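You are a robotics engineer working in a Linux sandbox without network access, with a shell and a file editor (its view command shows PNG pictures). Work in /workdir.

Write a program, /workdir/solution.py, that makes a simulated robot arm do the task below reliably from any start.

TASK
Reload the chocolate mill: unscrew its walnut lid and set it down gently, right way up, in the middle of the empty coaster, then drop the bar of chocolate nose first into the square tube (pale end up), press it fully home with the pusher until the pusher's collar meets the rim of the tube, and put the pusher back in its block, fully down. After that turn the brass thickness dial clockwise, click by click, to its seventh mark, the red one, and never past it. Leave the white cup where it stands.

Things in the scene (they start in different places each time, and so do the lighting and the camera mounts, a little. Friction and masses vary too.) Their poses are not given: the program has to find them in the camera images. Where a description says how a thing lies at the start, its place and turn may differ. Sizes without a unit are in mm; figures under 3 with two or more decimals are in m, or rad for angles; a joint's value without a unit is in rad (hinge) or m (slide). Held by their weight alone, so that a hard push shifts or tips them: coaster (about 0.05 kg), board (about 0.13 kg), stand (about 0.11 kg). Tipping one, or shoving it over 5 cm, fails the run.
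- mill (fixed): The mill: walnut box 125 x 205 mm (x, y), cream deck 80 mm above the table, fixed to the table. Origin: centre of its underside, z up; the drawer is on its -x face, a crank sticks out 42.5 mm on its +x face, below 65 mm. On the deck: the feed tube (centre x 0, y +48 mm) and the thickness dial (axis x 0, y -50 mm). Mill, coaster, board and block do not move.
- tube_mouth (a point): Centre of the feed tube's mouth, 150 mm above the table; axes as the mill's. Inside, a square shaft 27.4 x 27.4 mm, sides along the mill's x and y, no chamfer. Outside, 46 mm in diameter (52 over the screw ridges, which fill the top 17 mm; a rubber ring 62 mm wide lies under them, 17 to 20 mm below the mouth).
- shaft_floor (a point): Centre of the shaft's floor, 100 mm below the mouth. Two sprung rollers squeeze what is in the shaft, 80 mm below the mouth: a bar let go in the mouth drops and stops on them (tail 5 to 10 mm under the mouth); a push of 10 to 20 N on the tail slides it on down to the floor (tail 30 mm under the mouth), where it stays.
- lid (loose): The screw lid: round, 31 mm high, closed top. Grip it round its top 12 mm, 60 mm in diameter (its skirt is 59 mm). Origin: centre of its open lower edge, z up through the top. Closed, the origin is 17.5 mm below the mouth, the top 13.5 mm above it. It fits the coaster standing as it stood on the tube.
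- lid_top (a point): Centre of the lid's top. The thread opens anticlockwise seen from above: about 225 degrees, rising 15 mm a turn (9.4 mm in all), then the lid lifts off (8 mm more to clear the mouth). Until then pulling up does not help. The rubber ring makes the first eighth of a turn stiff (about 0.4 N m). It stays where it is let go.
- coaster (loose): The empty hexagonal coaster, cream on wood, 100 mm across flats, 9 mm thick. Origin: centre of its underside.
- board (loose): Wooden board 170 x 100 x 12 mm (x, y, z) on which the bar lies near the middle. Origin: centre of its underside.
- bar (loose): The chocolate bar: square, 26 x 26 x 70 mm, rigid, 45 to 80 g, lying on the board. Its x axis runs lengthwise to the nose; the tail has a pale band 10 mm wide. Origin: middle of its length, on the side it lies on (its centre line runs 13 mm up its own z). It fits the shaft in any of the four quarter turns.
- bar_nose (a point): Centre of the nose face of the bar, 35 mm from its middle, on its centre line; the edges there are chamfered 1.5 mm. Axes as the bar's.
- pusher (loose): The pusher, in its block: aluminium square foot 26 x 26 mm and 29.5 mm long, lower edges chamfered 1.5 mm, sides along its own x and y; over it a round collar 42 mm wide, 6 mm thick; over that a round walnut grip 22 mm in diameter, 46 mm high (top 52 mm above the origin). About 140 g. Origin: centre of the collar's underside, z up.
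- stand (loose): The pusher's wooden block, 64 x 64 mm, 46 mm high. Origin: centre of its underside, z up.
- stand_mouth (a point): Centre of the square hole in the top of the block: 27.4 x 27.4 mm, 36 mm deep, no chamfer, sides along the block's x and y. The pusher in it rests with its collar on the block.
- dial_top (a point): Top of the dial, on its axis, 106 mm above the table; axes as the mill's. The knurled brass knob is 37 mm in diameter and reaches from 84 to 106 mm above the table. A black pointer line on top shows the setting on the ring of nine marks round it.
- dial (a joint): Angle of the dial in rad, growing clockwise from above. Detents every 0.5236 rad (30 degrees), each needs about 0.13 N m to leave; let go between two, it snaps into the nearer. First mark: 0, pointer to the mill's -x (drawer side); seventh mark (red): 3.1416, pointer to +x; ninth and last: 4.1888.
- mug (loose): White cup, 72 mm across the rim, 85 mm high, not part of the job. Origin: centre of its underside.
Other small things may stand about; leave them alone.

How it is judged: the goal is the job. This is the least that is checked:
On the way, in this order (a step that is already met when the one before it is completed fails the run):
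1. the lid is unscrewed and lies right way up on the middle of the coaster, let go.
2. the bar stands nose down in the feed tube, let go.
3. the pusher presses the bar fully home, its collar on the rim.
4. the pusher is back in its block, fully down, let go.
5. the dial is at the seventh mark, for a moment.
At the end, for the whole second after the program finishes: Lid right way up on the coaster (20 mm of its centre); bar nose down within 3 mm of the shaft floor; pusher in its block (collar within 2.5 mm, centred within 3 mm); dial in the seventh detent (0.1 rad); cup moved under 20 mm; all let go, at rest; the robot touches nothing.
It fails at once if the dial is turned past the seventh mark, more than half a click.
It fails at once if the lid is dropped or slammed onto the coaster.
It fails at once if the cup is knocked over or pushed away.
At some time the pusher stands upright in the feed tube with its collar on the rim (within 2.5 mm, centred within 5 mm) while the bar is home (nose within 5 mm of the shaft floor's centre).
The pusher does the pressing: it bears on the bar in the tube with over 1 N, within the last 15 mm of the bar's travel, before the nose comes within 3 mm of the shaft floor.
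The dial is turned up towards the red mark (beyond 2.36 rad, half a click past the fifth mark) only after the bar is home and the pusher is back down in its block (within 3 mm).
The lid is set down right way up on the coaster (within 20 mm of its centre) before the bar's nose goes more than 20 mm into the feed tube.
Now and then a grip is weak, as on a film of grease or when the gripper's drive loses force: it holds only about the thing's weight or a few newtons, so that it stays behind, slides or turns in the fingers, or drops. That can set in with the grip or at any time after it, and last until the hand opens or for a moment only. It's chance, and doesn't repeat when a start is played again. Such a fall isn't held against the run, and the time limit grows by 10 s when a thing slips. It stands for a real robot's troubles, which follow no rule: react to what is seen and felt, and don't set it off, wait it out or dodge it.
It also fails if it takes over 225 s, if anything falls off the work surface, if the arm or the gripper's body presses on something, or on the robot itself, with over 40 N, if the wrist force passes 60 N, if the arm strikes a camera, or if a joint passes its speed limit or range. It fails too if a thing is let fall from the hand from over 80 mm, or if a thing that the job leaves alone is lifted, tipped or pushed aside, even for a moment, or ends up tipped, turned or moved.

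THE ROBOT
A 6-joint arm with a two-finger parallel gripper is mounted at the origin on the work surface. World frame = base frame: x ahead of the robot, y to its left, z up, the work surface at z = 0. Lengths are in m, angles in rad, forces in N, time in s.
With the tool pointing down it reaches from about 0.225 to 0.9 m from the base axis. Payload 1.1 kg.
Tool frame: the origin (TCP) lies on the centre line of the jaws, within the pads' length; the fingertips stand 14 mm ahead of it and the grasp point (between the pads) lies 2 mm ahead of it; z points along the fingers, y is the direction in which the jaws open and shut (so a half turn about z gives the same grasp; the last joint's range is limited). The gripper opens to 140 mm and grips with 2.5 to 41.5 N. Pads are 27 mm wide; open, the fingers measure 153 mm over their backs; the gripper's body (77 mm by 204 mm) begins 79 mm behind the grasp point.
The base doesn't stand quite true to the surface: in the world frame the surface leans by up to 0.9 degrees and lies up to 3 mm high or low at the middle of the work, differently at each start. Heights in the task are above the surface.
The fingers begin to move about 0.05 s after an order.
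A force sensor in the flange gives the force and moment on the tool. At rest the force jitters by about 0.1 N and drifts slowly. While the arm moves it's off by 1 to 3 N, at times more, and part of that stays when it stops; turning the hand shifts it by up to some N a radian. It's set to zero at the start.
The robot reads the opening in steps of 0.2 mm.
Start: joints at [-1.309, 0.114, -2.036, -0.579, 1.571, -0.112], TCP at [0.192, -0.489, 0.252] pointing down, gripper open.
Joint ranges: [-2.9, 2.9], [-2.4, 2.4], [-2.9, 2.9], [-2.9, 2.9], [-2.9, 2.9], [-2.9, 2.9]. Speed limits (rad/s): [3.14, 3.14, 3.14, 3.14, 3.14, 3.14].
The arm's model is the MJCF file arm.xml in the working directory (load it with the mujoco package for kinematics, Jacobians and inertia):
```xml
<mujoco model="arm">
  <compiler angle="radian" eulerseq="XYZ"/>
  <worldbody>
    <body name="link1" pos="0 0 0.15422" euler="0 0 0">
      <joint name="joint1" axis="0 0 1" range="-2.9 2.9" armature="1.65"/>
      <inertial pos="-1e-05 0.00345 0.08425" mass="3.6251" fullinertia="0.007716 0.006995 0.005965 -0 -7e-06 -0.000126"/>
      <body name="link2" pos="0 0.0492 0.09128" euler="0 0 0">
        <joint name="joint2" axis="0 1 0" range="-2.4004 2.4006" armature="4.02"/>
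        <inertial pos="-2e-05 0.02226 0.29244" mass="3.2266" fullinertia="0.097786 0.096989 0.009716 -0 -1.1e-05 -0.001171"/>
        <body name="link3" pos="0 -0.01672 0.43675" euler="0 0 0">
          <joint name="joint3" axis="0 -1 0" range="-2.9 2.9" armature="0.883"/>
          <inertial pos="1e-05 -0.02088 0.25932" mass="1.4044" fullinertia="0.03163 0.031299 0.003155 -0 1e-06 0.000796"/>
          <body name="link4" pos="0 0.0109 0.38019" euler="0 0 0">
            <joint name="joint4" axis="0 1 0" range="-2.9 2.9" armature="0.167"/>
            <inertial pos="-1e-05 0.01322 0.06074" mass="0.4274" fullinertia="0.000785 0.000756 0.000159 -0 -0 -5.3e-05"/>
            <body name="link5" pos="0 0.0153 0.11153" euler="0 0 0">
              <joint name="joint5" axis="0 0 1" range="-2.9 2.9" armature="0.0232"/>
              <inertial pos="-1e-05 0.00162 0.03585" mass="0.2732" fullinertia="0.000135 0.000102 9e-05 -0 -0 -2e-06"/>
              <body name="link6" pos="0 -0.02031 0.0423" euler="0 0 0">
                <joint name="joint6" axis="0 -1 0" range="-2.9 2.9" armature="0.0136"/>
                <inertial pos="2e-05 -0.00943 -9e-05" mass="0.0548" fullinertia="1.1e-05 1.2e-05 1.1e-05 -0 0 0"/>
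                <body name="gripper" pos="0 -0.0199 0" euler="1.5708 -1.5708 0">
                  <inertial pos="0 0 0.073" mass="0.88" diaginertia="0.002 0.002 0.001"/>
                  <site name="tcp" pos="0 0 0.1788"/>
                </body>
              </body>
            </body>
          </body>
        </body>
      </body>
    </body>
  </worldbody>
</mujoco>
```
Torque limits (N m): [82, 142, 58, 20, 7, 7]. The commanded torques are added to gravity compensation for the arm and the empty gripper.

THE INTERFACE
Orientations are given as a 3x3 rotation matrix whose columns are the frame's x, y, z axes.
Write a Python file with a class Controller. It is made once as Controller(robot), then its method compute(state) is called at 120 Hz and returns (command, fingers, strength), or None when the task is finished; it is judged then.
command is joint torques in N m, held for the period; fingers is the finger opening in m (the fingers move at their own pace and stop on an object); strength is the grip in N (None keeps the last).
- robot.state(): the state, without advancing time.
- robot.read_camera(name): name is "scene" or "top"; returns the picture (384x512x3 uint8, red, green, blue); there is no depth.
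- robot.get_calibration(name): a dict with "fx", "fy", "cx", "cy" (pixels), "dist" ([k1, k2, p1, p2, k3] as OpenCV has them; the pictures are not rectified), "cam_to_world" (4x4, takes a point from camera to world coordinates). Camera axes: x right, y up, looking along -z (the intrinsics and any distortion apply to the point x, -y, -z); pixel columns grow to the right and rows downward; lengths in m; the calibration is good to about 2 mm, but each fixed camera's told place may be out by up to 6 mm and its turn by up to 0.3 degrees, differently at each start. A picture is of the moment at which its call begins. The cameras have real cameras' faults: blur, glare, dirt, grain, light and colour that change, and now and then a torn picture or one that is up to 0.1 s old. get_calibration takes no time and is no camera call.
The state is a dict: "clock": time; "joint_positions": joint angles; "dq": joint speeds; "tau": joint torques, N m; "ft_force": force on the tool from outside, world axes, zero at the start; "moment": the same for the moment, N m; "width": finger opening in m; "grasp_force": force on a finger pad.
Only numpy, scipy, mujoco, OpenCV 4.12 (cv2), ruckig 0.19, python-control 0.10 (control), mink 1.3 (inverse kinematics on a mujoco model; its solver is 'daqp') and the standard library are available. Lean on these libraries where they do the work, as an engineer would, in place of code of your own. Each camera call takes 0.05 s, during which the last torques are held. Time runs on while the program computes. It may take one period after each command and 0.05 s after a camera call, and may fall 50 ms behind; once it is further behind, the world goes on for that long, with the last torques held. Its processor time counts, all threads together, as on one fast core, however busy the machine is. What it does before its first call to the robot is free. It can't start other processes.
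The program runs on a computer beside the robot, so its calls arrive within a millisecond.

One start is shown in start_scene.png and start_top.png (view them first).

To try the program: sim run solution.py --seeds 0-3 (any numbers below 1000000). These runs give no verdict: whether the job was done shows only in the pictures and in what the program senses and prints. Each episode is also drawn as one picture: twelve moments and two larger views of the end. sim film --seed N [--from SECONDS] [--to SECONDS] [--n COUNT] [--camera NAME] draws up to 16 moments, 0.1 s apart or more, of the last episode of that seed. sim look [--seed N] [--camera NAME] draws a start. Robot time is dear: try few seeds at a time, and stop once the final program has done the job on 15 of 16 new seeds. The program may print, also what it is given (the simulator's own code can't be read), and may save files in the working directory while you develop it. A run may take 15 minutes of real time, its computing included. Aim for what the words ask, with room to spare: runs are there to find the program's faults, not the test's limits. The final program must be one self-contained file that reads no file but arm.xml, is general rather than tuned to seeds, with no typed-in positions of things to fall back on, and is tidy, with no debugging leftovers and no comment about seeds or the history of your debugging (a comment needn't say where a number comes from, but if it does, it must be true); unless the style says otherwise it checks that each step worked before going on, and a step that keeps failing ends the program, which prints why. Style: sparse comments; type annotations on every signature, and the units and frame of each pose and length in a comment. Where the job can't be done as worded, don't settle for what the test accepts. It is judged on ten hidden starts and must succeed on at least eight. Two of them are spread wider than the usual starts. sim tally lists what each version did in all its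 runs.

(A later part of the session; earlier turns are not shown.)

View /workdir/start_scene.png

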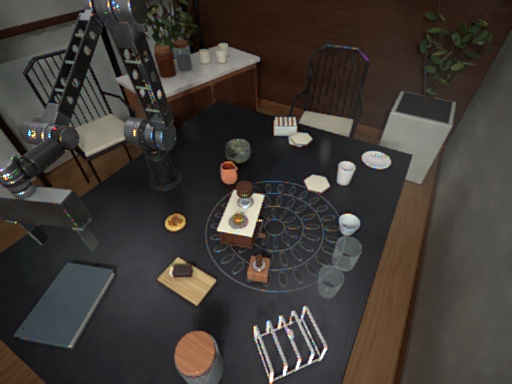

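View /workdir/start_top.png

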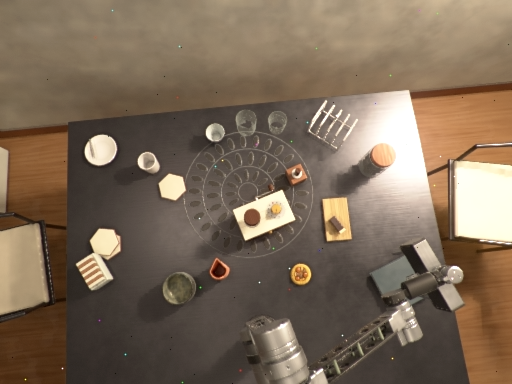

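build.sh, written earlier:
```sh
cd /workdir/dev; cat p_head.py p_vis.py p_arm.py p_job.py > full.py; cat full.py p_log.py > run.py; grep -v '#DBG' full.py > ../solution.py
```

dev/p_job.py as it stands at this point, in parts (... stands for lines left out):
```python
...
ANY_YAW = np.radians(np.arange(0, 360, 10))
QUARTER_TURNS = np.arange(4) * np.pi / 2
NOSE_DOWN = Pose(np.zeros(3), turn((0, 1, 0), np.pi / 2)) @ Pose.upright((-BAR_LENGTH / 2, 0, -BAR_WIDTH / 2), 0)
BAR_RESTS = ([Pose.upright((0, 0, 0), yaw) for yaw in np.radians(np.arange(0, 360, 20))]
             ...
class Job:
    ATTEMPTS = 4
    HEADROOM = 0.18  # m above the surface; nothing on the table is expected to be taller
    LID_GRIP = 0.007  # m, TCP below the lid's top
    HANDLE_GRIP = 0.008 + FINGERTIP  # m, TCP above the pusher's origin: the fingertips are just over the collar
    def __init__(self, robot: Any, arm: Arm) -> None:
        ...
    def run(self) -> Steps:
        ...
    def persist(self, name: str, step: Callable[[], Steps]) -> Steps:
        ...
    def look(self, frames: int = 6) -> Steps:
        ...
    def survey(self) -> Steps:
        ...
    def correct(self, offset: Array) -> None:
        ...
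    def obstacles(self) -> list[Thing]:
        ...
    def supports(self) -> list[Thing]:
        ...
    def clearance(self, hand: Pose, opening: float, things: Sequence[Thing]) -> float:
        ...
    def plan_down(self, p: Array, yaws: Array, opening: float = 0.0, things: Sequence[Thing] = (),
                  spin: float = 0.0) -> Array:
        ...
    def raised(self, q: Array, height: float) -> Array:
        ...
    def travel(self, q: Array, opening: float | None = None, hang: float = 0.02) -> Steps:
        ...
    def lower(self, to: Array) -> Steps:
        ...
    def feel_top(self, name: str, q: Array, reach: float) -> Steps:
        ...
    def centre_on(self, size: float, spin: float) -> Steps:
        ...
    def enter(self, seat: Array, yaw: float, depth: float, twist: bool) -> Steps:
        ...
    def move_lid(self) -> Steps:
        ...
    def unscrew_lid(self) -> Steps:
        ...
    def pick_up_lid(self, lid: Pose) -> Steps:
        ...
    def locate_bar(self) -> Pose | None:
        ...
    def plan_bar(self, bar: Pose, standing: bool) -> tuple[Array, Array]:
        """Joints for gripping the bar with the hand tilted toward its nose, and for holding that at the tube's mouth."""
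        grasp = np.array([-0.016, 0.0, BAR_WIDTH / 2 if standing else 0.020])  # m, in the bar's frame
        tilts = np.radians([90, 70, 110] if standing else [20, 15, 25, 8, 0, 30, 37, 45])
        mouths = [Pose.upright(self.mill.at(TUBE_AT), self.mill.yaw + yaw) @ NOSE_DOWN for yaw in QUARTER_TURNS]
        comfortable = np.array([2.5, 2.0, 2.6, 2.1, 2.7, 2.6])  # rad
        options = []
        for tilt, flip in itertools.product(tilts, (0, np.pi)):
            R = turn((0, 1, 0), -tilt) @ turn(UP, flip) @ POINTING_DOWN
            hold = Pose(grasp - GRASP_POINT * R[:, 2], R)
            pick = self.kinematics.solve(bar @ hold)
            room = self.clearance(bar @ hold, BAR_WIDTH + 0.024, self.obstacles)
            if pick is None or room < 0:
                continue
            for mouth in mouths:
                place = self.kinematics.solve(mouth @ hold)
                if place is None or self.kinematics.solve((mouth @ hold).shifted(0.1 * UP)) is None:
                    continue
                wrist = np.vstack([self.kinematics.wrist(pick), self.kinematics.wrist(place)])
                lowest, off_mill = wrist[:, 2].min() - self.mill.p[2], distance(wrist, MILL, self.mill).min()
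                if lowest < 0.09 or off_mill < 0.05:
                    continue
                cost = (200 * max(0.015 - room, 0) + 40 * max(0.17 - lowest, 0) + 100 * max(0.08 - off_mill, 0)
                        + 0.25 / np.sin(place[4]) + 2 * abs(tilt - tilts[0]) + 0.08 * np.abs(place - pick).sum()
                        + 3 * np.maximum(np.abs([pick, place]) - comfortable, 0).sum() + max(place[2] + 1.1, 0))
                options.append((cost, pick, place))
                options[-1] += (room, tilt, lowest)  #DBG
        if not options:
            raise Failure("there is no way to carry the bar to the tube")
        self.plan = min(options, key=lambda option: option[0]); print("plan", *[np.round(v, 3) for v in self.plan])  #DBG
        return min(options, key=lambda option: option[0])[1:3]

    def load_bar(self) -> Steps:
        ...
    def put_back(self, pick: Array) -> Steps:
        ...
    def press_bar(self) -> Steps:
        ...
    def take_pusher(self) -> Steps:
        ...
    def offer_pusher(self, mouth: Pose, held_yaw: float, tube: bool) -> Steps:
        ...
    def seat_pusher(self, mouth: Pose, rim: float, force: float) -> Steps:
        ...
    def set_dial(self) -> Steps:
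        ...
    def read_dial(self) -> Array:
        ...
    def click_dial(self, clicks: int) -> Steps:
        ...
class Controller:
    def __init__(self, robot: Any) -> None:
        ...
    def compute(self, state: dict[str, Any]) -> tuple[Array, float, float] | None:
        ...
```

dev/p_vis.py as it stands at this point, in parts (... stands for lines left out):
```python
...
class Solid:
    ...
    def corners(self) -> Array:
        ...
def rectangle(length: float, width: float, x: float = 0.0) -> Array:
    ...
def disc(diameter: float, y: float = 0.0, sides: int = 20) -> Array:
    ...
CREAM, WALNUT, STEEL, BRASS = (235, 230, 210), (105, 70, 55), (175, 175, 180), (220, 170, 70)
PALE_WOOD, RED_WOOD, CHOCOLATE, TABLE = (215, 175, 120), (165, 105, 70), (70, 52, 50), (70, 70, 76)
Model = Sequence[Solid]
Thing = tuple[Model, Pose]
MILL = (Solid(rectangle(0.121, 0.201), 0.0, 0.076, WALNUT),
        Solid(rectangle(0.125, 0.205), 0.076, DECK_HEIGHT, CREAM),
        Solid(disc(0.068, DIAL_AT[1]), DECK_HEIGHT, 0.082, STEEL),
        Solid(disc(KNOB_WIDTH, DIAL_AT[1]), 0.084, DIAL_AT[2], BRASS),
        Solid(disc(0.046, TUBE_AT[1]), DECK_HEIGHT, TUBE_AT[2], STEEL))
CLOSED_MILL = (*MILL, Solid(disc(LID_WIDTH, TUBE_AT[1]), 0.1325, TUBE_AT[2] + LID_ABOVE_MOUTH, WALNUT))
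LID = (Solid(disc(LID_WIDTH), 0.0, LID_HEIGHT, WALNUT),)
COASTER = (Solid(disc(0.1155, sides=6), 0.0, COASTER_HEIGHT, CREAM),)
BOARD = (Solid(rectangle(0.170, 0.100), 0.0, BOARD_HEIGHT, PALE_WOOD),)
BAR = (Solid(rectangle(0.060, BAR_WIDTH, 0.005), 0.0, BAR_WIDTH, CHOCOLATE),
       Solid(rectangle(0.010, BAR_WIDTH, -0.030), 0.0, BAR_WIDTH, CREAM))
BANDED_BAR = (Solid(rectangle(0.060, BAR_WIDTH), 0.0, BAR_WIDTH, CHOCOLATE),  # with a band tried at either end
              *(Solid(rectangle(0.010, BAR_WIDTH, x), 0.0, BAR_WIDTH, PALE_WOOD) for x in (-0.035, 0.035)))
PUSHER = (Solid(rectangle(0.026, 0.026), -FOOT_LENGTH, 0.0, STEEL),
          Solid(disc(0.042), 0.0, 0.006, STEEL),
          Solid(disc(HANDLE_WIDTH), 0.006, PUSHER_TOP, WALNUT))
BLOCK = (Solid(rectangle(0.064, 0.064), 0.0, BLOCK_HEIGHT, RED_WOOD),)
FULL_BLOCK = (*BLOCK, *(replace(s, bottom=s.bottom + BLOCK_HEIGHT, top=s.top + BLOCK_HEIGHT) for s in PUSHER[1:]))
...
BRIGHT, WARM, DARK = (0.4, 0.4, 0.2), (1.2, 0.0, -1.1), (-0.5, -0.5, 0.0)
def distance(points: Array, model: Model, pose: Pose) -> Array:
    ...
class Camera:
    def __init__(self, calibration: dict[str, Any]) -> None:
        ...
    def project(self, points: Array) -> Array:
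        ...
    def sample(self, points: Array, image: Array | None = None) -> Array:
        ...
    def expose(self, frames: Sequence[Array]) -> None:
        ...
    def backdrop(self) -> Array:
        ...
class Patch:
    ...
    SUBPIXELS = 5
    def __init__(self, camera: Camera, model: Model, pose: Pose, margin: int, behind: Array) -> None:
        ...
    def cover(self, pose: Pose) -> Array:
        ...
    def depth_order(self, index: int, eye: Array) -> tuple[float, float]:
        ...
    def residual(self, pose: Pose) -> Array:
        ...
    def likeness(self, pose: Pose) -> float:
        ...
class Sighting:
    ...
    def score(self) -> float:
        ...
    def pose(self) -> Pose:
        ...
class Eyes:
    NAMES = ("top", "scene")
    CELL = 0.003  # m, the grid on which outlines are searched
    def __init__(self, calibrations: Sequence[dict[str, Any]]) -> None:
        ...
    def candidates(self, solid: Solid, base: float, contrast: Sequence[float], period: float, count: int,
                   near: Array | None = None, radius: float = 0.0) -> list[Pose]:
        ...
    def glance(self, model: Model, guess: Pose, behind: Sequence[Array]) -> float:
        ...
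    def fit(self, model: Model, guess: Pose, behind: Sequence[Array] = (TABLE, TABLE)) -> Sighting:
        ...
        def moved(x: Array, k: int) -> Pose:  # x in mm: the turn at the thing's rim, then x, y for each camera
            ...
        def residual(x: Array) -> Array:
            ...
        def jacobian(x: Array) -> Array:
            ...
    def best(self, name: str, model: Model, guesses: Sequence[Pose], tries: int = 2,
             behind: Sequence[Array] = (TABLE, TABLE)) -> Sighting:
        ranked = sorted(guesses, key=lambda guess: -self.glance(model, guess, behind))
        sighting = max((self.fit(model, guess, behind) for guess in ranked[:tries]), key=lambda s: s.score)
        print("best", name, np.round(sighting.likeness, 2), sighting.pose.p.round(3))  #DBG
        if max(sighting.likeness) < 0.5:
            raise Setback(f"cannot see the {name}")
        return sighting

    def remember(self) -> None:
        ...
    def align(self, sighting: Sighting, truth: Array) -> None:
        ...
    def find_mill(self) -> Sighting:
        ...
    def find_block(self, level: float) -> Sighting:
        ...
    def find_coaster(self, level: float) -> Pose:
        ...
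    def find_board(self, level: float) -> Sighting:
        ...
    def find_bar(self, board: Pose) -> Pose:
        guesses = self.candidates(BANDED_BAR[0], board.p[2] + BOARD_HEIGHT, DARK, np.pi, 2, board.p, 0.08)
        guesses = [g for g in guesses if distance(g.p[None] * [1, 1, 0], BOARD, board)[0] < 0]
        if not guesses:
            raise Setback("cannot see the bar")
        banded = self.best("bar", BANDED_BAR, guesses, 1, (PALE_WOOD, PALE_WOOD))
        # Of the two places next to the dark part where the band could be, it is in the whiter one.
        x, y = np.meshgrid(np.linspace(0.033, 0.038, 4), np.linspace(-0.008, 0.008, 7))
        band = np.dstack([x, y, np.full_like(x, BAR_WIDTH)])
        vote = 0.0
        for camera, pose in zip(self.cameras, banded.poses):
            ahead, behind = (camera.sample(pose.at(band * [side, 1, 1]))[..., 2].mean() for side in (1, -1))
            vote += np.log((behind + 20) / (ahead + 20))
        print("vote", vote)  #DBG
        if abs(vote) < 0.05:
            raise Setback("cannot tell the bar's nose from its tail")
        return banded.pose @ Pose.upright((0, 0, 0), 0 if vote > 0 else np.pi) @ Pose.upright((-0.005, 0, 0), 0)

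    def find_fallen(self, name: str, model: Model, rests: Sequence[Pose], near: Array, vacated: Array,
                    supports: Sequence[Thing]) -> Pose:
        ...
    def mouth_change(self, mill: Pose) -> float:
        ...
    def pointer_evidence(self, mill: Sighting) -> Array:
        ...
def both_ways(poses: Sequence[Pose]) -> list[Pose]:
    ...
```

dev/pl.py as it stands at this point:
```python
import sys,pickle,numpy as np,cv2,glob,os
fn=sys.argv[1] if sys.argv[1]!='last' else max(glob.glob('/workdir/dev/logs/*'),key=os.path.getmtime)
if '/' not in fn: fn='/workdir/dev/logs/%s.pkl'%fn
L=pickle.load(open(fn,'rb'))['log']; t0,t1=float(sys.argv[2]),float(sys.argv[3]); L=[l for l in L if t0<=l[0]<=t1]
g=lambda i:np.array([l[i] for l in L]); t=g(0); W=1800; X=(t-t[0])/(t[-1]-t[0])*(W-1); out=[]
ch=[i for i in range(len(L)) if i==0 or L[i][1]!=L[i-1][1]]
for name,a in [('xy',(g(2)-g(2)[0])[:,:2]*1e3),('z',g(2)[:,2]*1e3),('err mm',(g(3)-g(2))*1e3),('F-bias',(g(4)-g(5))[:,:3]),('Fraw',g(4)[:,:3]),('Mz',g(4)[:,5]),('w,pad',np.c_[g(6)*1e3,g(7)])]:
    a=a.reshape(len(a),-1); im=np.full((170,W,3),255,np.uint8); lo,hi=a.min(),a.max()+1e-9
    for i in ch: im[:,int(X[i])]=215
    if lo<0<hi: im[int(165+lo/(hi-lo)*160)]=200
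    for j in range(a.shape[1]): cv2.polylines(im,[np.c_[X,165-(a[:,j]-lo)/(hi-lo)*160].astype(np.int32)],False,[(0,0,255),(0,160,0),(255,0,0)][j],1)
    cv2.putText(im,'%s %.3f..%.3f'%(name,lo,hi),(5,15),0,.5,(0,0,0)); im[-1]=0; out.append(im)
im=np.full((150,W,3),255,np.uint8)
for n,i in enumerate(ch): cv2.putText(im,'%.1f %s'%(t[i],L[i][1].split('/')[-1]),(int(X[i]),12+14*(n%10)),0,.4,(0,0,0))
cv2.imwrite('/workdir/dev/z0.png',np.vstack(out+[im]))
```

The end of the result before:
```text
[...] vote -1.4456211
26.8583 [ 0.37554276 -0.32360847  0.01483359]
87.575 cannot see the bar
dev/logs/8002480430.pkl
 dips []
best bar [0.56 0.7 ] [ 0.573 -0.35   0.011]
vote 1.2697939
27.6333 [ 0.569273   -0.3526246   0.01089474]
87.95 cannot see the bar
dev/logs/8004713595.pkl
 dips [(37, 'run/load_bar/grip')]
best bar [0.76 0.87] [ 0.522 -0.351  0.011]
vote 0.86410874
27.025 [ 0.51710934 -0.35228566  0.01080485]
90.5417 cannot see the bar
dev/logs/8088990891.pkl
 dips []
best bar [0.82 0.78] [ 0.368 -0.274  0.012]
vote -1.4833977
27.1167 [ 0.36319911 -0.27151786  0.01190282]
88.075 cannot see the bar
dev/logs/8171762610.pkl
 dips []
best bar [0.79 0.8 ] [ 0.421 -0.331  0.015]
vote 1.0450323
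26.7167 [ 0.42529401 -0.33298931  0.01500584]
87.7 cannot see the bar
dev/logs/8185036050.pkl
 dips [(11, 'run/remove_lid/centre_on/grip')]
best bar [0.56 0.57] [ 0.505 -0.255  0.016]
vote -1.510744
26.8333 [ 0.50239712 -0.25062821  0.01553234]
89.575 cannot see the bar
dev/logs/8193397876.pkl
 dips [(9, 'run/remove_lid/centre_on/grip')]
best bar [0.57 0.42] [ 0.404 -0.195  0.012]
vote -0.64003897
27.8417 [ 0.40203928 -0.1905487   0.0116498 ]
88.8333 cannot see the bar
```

```bash
cd /workdir/dev; python3 - <<'E'
s=open('p_job.py').read()
s=s.replace("if pick is None or room < 0:","if pick is None or room < 0 or self.kinematics.solve((bar @ hold).shifted(0.06 * UP)) is None:")
open('p_job.py','w').write(s)
s=open('p_vis.py').read()
s=s.replace("DARK, np.pi, 2, board.p","DARK, np.pi, 4, board.p").replace("max(sighting.likeness) < 0.5:","max(sighting.likeness) < 0.45:")
open('p_vis.py','w').write(s)
E
cat > p_inj.py <<'E'

_L=Controller
class Controller(_L):
    def __init__(s,robot):
        super().__init__(robot); r=np.random.default_rng(); s.until=-1; s.since={}
        s.todo=PLAN(r); builtins.print(s.todo)
    def compute(s,st):
        r=super().compute(st)
        if r is None: return r
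        name=s.log[-1][1]; t=st['clock']; a=s.arm
        for k,(pat,dt,dur,cond) in list(s.todo.items()):
            if name.endswith(pat) and a.held_width and cond(s.job):
                if t-s.since.setdefault(k,t)>=dt: s.until=t+dur; s.w=a.held_width+0.004; del s.todo[k]; print('INJECT',k,a.pose.p)
        return (r[0],s.w,r[2]) if t<s.until else r
E
cat > mk.sh <<'E'
cd /workdir/dev; sh build.sh; (cat run.py; echo "PLAN=lambda r:$1"; cat p_inj.py) > inj.py
E
sh mk.sh "{'lid':('move_lid/travel/swing',r.uniform(.5,1.1),.3,lambda j:1),'bar':('load_bar/travel/swing',r.uniform(.3,1.5),.3,lambda j:1),'push':('press_bar/press',.5,1.5,lambda j:j.pressed),'dial':('click_dial',.25,.35,lambda j:1)}"; cd ..; time sim run dev/inj.py --seeds 9-12 | cut -c1-230
```

```text
seed 9: ran (177.91 s, 4.05 s of it while the program computed)
  peaks (forces smoothed over 0.04 s; joint_speed as a share of its limit): {'wrist_N': 26.83, 'joint_speed': 0.83}
  printed:
    {'lid': ('move_lid/travel/swing', 0.8117435407545579, 0.3, <function <lambda>.<locals>.<lambda> at 0x7efeecc1e3e0>), 'bar': ('load_bar/travel/swing', 0.8268420577311266, 0.3, <function <lambda>.<locals>.<lambda> at 0x7efee860f
       1.1 best mill [0.91 0.88] [ 0.513 -0.023  0.   ]
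       1.1 best pusher's block [0.75 0.68] [ 0.552 -0.277  0.   ]
       1.1 best board [0.71 0.7 ] [ 0.371 -0.241  0.   ]
       6.1 feel_top lid 0.020791060289364477
      12.2 correct [-0.0023 -0.002  -0.0008]
      19.5 INJECT lid [0.5362 0.212  0.2127]
      20.2 Setback in moving the lid: it slipped out of the fingers.
      23.2 best lid [0.43 0.69] [ 0.539  0.289 -0.001]
      28.2 feel_top lid 0.01670131443023931
      37.3 lid down -0.0020412767678071875
      41.7 lid (0.9123163946166744, 0.3605640147412288) [0.0038 0.0022 0.009 ]
      41.7 best bar [0.67 0.53] [ 0.386 -0.232  0.011]
      41.7 vote -0.12209993
      41.7 plan 0.741 [-0.467  0.535 -2.338 -1.2    1.237  1.875] [-0.036  0.794 -1.129  0.868  1.495 -0.028] 0.028 0.349 0.221
      45.7 feel_top bar 0.015443031892295844
      54.5 INJECT bar [ 0.4684 -0.1497  0.2388]
      55.7 Setback in loading the bar: it slipped out of the fingers.
      58.3 mouth [(array([173., 160., 151.], dtype=float32), array([203., 189., 183.], dtype=float32)), (array([183., 176., 177.], dtype=float32), array([185., 181., 179.], dtype=float32))]
      58.3 best bar [0.85 0.8 ] [ 0.493 -0.026  0.079]
      58.3 plan 3.405 [-0.286  0.453 -2.509 -1.673  1.78  -0.621] [-0.036  0.794 -1.129  0.868  1.495 -0.028] 0.001 0.349 0.265
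      62.6 feel_top bar 0.017554463119156122
      74.6 rim -0.00947880535547918
      77.0 entered (0, 0) [-0.0003 -0.     -0.0155]
      80.8 bar depth 0.019326796772371646
      84.5 mouth [(array([204., 189., 182.], dtype=float32), array([203., 189., 183.], dtype=float32)), (array([202., 196., 194.], dtype=float32), array([194., 189., 186.], dtype=float32))]
      84.5 Setback in loading the bar: the bar's tail is not to be seen in the tube.
      85.4 mouth [(array([204., 190., 180.], dtype=float32), array([204., 189., 183.], dtype=float32)), (array([206., 199., 197.], dtype=float32), array([197., 192., 189.], dtype=float32))]
      85.4 best bar [0.51 0.68] [ 0.365  0.011 -0.001]
      85.4 plan 2.529 [-0.117  0.539 -2.606 -1.574  1.571  2.831] [-0.482  0.64  -1.62   0.882  2.615 -0.   ] 0.019 0.0 0.201
      90.3 feel_top bar 0.016513418867665497
     103.7 rim 6.251770163498427e-05
     106.0 entered (0, 0) [-0.     -0.     -0.0059]
     108.9 bar depth 0.02621364657404643
     112.6 mouth [(array([254., 253., 239.], dtype=float32), array([203., 189., 183.], dtype=float32)), (array([270., 261., 239.], dtype=float32), array([183., 178., 175.], dtype=float32))]
     115.9 feel_top pusher 0.01278041084321277
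     123.0 block felt [-0.0001  0.      0.0012]
     129.2 rim -6.402724041010277e-05
     131.1 entered (0, 0) [-0.     -0.     -0.0036]
     132.1 rollers 12.624129135388383
     132.9 seated True 0.02959052032535353 28.71353061397099
     133.7 INJECT push [0.5078 0.0228 0.1779]
     139.6 rim 0.03144173412673189
     141.4 entered (0, 0) [ 0.     -0.      0.0279]
     145.1 seated True 0.029485346054754807 7.890626299640414
     148.7 best pusher in its block [0.75 0.66] [ 0.55  -0.279  0.   ]
     148.7 dial [ 0.   0.  11.3  0.6  0.   0.   0.   0.1  0.6] [0. 0. 1. 0. 0. 0. 0. 0. 0.]
     153.0 INJECT dial [ 0.5125 -0.0753  0.1022]
     153.7 click 0.1016577950731466
     154.8 click 0.17865947423275846
     155.7 click 0.21651067794494086
     159.2 dial [ 0.   0.   0.   2.4 17.8  0.   0.   0.   0. ] [0. 0. 0. 0. 1. 0. 0. 0. 0.]
     164.1 click 0.2106910238990437
     167.6 dial [ 0.2  0.   0.   0.   0.  19.4  0.2  0.   0. ] [0. 0. 0. 0. 0. 1. 0. 0. 0.]
     172.5 click 0.21096750431445788
     176.0 dial [ 0.1  0.1  0.   0.3  0.2  0.6 11.4  0.   0. ] [0. 0. 0. 0. 0. 0. 1. 0. 0.]
     176.0 Done: lid on the coaster, bar pressed home, pusher in its block, dial on the red mark.
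    log /workdir/dev/logs/8832422840.pkl
seed 10: ran (78.79 s, 3.95 s of it while the program computed)
  peaks (forces smoothed over 0.04 s; joint_speed as a share of its limit): {'wrist_N': 10.46, 'joint_speed': 0.73}
  printed:
    {'lid': ('move_lid/travel/swing', 0.7106052707687985, 0.3, <function <lambda>.<locals>.<lambda> at 0x7f4eb41a23e0>), 'bar': ('load_bar/travel/swing', 1.4583716947623928, 0.3, <function <lambda>.<locals>.<lambda> at 0x7f4eafba3
       1.1 best mill [0.94 0.88] [0.513 0.003 0.   ]
       1.1 best pusher's block [0.75 0.81] [ 0.525 -0.176  0.   ]
       1.1 best board [0.76 0.74] [ 0.57 -0.32  0.  ]
       5.6 feel_top lid 0.01794832298823068
      12.0 correct [ 0.0003 -0.0014  0.0021]
      19.1 INJECT lid [0.5008 0.1729 0.2132]
      19.5 Setback in moving the lid: it slipped out of the fingers.
      22.4 best lid [0.78 0.79] [0.526 0.29  0.002]
      27.0 feel_top lid 0.008071008011977299
      35.6 lid down 0.0064955808720531805
      39.9 lid (0.9122049446525833, 0.47687743749942135) [-0.0004 -0.0013  0.009 ]
      39.9 best bar [0.75 0.84] [ 0.573 -0.315  0.014]
      39.9 vote -0.892203
      39.9 plan 0.647 [-0.68   0.766 -2.067 -1.549  1.772 -0.596] [ 0.018  0.797 -1.115  0.879  1.491 -0.029] 0.022 0.349 0.196
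      44.2 feel_top bar 0.020699293396558405
      53.6 INJECT bar [ 0.5708 -0.057   0.2456]
      54.6 Setback in loading the bar: it slipped out of the fingers.
      57.2 mouth [(array([114., 104., 104.], dtype=float32), array([114., 105., 104.], dtype=float32)), (array([139., 148., 143.], dtype=float32), array([138., 147., 142.], dtype=float32))]
      57.2 best bar [0.74 0.74] [ 0.547 -0.     0.082]
      57.2 plan 3.281 [-0.278  0.438 -2.157 -0.982  1.917 -1.695] [ 0.018  0.797 -1.115  0.879  1.491 -0.029] 0.002 0.349 0.27
      60.8 Setback in loading the bar: the hand met something on its way down.
      63.6 mouth [(array([114., 104., 104.], dtype=float32), array([114., 105., 104.], dtype=float32)), (array([138., 148., 142.], dtype=float32), array([138., 147., 142.], dtype=float32))]
      63.6 best bar [0.69 0.82] [0.556 0.007 0.082]
      63.6 plan 2.86 [-0.241  0.47  -2.282 -1.357  1.875 -1.038] [ 0.018  0.797 -1.115  0.879  1.491 -0.029] 0.004 0.349 0.27
      67.1 Setback in loading the bar: the hand met something on its way down.
      70.0 mouth [(array([114., 105., 104.], dtype=float32), array([114., 105., 104.], dtype=float32)), (array([139., 148., 143.], dtype=float32), array([138., 148., 142.], dtype=float32))]
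      70.0 best bar [0.72 0.79] [0.555 0.007 0.082]
      70.0 plan 2.873 [-0.26   0.453 -2.199 -1.126  1.917 -1.439] [ 0.018  0.797 -1.115  0.879  1.491 -0.029] 0.004 0.349 0.27
      73.4 Setback in loading the bar: the hand met something on its way down.
      73.4 EXC Failure('loading the bar keeps going wrong') ['wrap', 'run', 'persist']
    log /workdir/dev/logs/8836210380.pkl
seed 11: ran (82.1 s, 2.8 s of it while the program computed)
  peaks (forces smoothed over 0.04 s; joint_speed as a share of its limit): {'wrist_N': 20.69, 'joint_speed': 0.81}
  printed:
    {'lid': ('move_lid/travel/swing', 0.8373655118090118, 0.3, <function <lambda>.<locals>.<lambda> at 0x7fb5b69b63e0>), 'bar': ('load_bar/travel/swing', 1.2316378812487463, 0.3, <function <lambda>.<locals>.<lambda> at 0x7fb5b1fd3
       1.1 best mill [0.82 0.82] [0.539 0.124 0.   ]
       1.1 best pusher's block [0.7  0.75] [ 0.684 -0.184  0.   ]
       1.1 best board [0.51 0.8 ] [ 0.472 -0.334  0.   ]
       6.0 feel_top lid 0.023529812395518296
      12.1 regrip 0.059739999999999994 5.822777152061462
      13.6 correct [ 0.0065  0.0035 -0.0035]
      20.9 INJECT lid [0.479  0.3282 0.2075]
      22.8 Setback in moving the lid: it slipped out of the fingers.
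      26.9 best lid [0.47 0.34] [ 0.517  0.272 -0.004]
      32.5 Setback in moving the lid: felt no top where the lid should be.
      36.6 best lid [0.35 0.33] [ 0.506  0.276 -0.004]
      40.9 Setback in moving the lid: felt no top where the lid should be.
      44.1 best lid [-0.18  0.86] [ 0.42   0.436 -0.004]
      49.5 feel_top lid 0.01692663546565157
      58.5 lid down -0.001280849142072854
      63.0 lid (0.6050707455881011, 0.2712548169865926) [0.0044 0.0037 0.009 ]
      63.0 best bar [0.27 0.74] [ 0.477 -0.308  0.008]
      63.0 vote 0.4093055
      63.0 plan 0.924 [-0.623  0.685 -1.783 -0.564  1.464 -0.299] [-0.168  0.431 -1.929 -0.087  2.677 -2.328] 0.052 0.349 0.221
      67.0 feel_top bar 0.015904245617191087
      75.9 INJECT bar [0.548  0.051  0.2451]
      76.6 Setback in loading the bar: it slipped out of the fingers.
      79.1 mouth [(array([229., 224., 218.], dtype=float32), array([229., 224., 218.], dtype=float32)), (array([109., 106.,  99.], dtype=float32), array([110., 107.,  99.], dtype=float32))]
      79.1 best bar [0.59 0.89] [ 0.463  0.032 -0.004]
      79.1 EXC Failure('there is no way to carry the bar to the tube') ['wrap', 'run', 'persist', 'load_bar', 'plan_bar']
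    log /workdir/dev/logs/8830986162.pkl
seed 12: ran (59.48 s, 2.48 s of it while the program computed)
  peaks (forces smoothed over 0.04 s; joint_speed as a share of its limit): {'wrist_N': 9.35, 'joint_speed': 0.74}
  printed:
    {'lid': ('move_lid/travel/swing', 0.8654484427411391, 0.3, <function <lambda>.<locals>.<lambda> at 0x7f3cecace3e0>), 'bar': ('load_bar/travel/swing', 0.4189204111008269, 0.3, <function <lambda>.<locals>.<lambda> at 0x7f3ce814b
       1.1 best mill [0.92 0.93] [ 0.481 -0.136  0.   ]
       1.1 best pusher's block [0.74 0.77] [ 0.562 -0.313  0.   ]
       1.1 best board [0.78 0.7 ] [ 0.435 -0.392  0.   ]
       5.5 feel_top lid 0.01859886436841926
      11.6 correct [-0.0015 -0.0019  0.0014]
      18.9 INJECT lid [0.5797 0.0874 0.2155]
      19.4 Setback in moving the lid: it slipped out of the fingers.
      22.1 best lid [0.69 0.59] [0.612 0.253 0.001]
      26.9 feel_top lid 0.01286085101407275
      35.7 lid down 0.0023745228708332566
      39.8 lid (0.9445667506170429, 0.5411043363108492) [-0.0021 -0.0015  0.009 ]
      39.8 best bar [0.78 0.6 ] [ 0.451 -0.406  0.013]
      39.8 vote 0.6399345
      39.8 plan 1.564 [-0.76   0.76  -1.59  -0.371  1.413 -0.348] [ 0.125  0.398 -2.386 -1.238  0.436  1.544] 0.013 0.436 0.214
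      43.7 feel_top bar 0.01582381504418312
      52.1 INJECT bar [ 0.4852 -0.388   0.2759]
      53.6 Setback in loading the bar: it slipped out of the fingers.
      56.4 mouth [(array([148., 139., 134.], dtype=float32), array([148., 139., 134.], dtype=float32)), (array([197., 201., 189.], dtype=float32), array([197., 199., 188.], dtype=float32))]
      56.4 best bar [0.75 0.62] [ 0.501 -0.358  0.001]
      56.4 EXC Failure('there is no way to carry the bar to the tube') ['wrap', 'run', 'persist', 'load_bar', 'plan_bar']
    log /workdir/dev/logs/8837838301.pkl
seed 9 drawn, picture: /workdir/pics/film_34_9.png
seed 10 drawn, picture: /workdir/pics/film_34_10.png
seed 11 drawn, picture: /workdir/pics/film_34_11.png
seed 12 drawn, picture: /workdir/pics/film_34_12.png
4 run

real	5m22.158s
user	0m0.030s
sys	0m0.005s
```

```bash
cd /workdir/dev; cat > lk.py <<'E'
import sys,pickle,numpy as np,cv2,os; os.chdir('/workdir'); import full as F
t=[]
for a in sys.argv[1:]:
    fn,tt,x,y=a.split(','); D=pickle.load(open(f'dev/logs/{fn}.pkl','rb')); e=F.Eyes(D['cal']); _,ims,pos=min(D['looks'],key=lambda l:abs(l[0]-float(tt))); r=[]
    for c,i,p in zip(e.cameras,ims,pos):
        c.position=p; u=c.project(np.array([float(x),float(y),.04])).round()
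        r.append(cv2.resize(cv2.getRectSubPix(np.clip(i.astype(np.float32),0,255).astype(np.uint8),(90,90),tuple(map(float,u))),None,fx=4.5,fy=4.5,interpolation=cv2.INTER_CUBIC))
    t.append(cv2.putText(np.hstack(r),a,(3,14),0,.5,(255,0,0)))
if len(t)%2: t.append(t[0]*0)
cv2.imwrite('dev/z0.png',np.vstack([np.hstack(t[i:i+2]) for i in range(0,len(t),2)])[...,::-1])
E
python3 lk.py 8832422840,58,.5,-.02 8832422840,85,.45,0 8832422840,112,.5,0 8836210380,57,.53,0 8830986162,27,.46,.34 8830986162,44,.46,.34 8830986162,79,.48,.05 8837838301,56,.5,-.35 8836210380,22,.52,.27 8832422840,23,.54,.3
```

View /workdir/dev/z0.png

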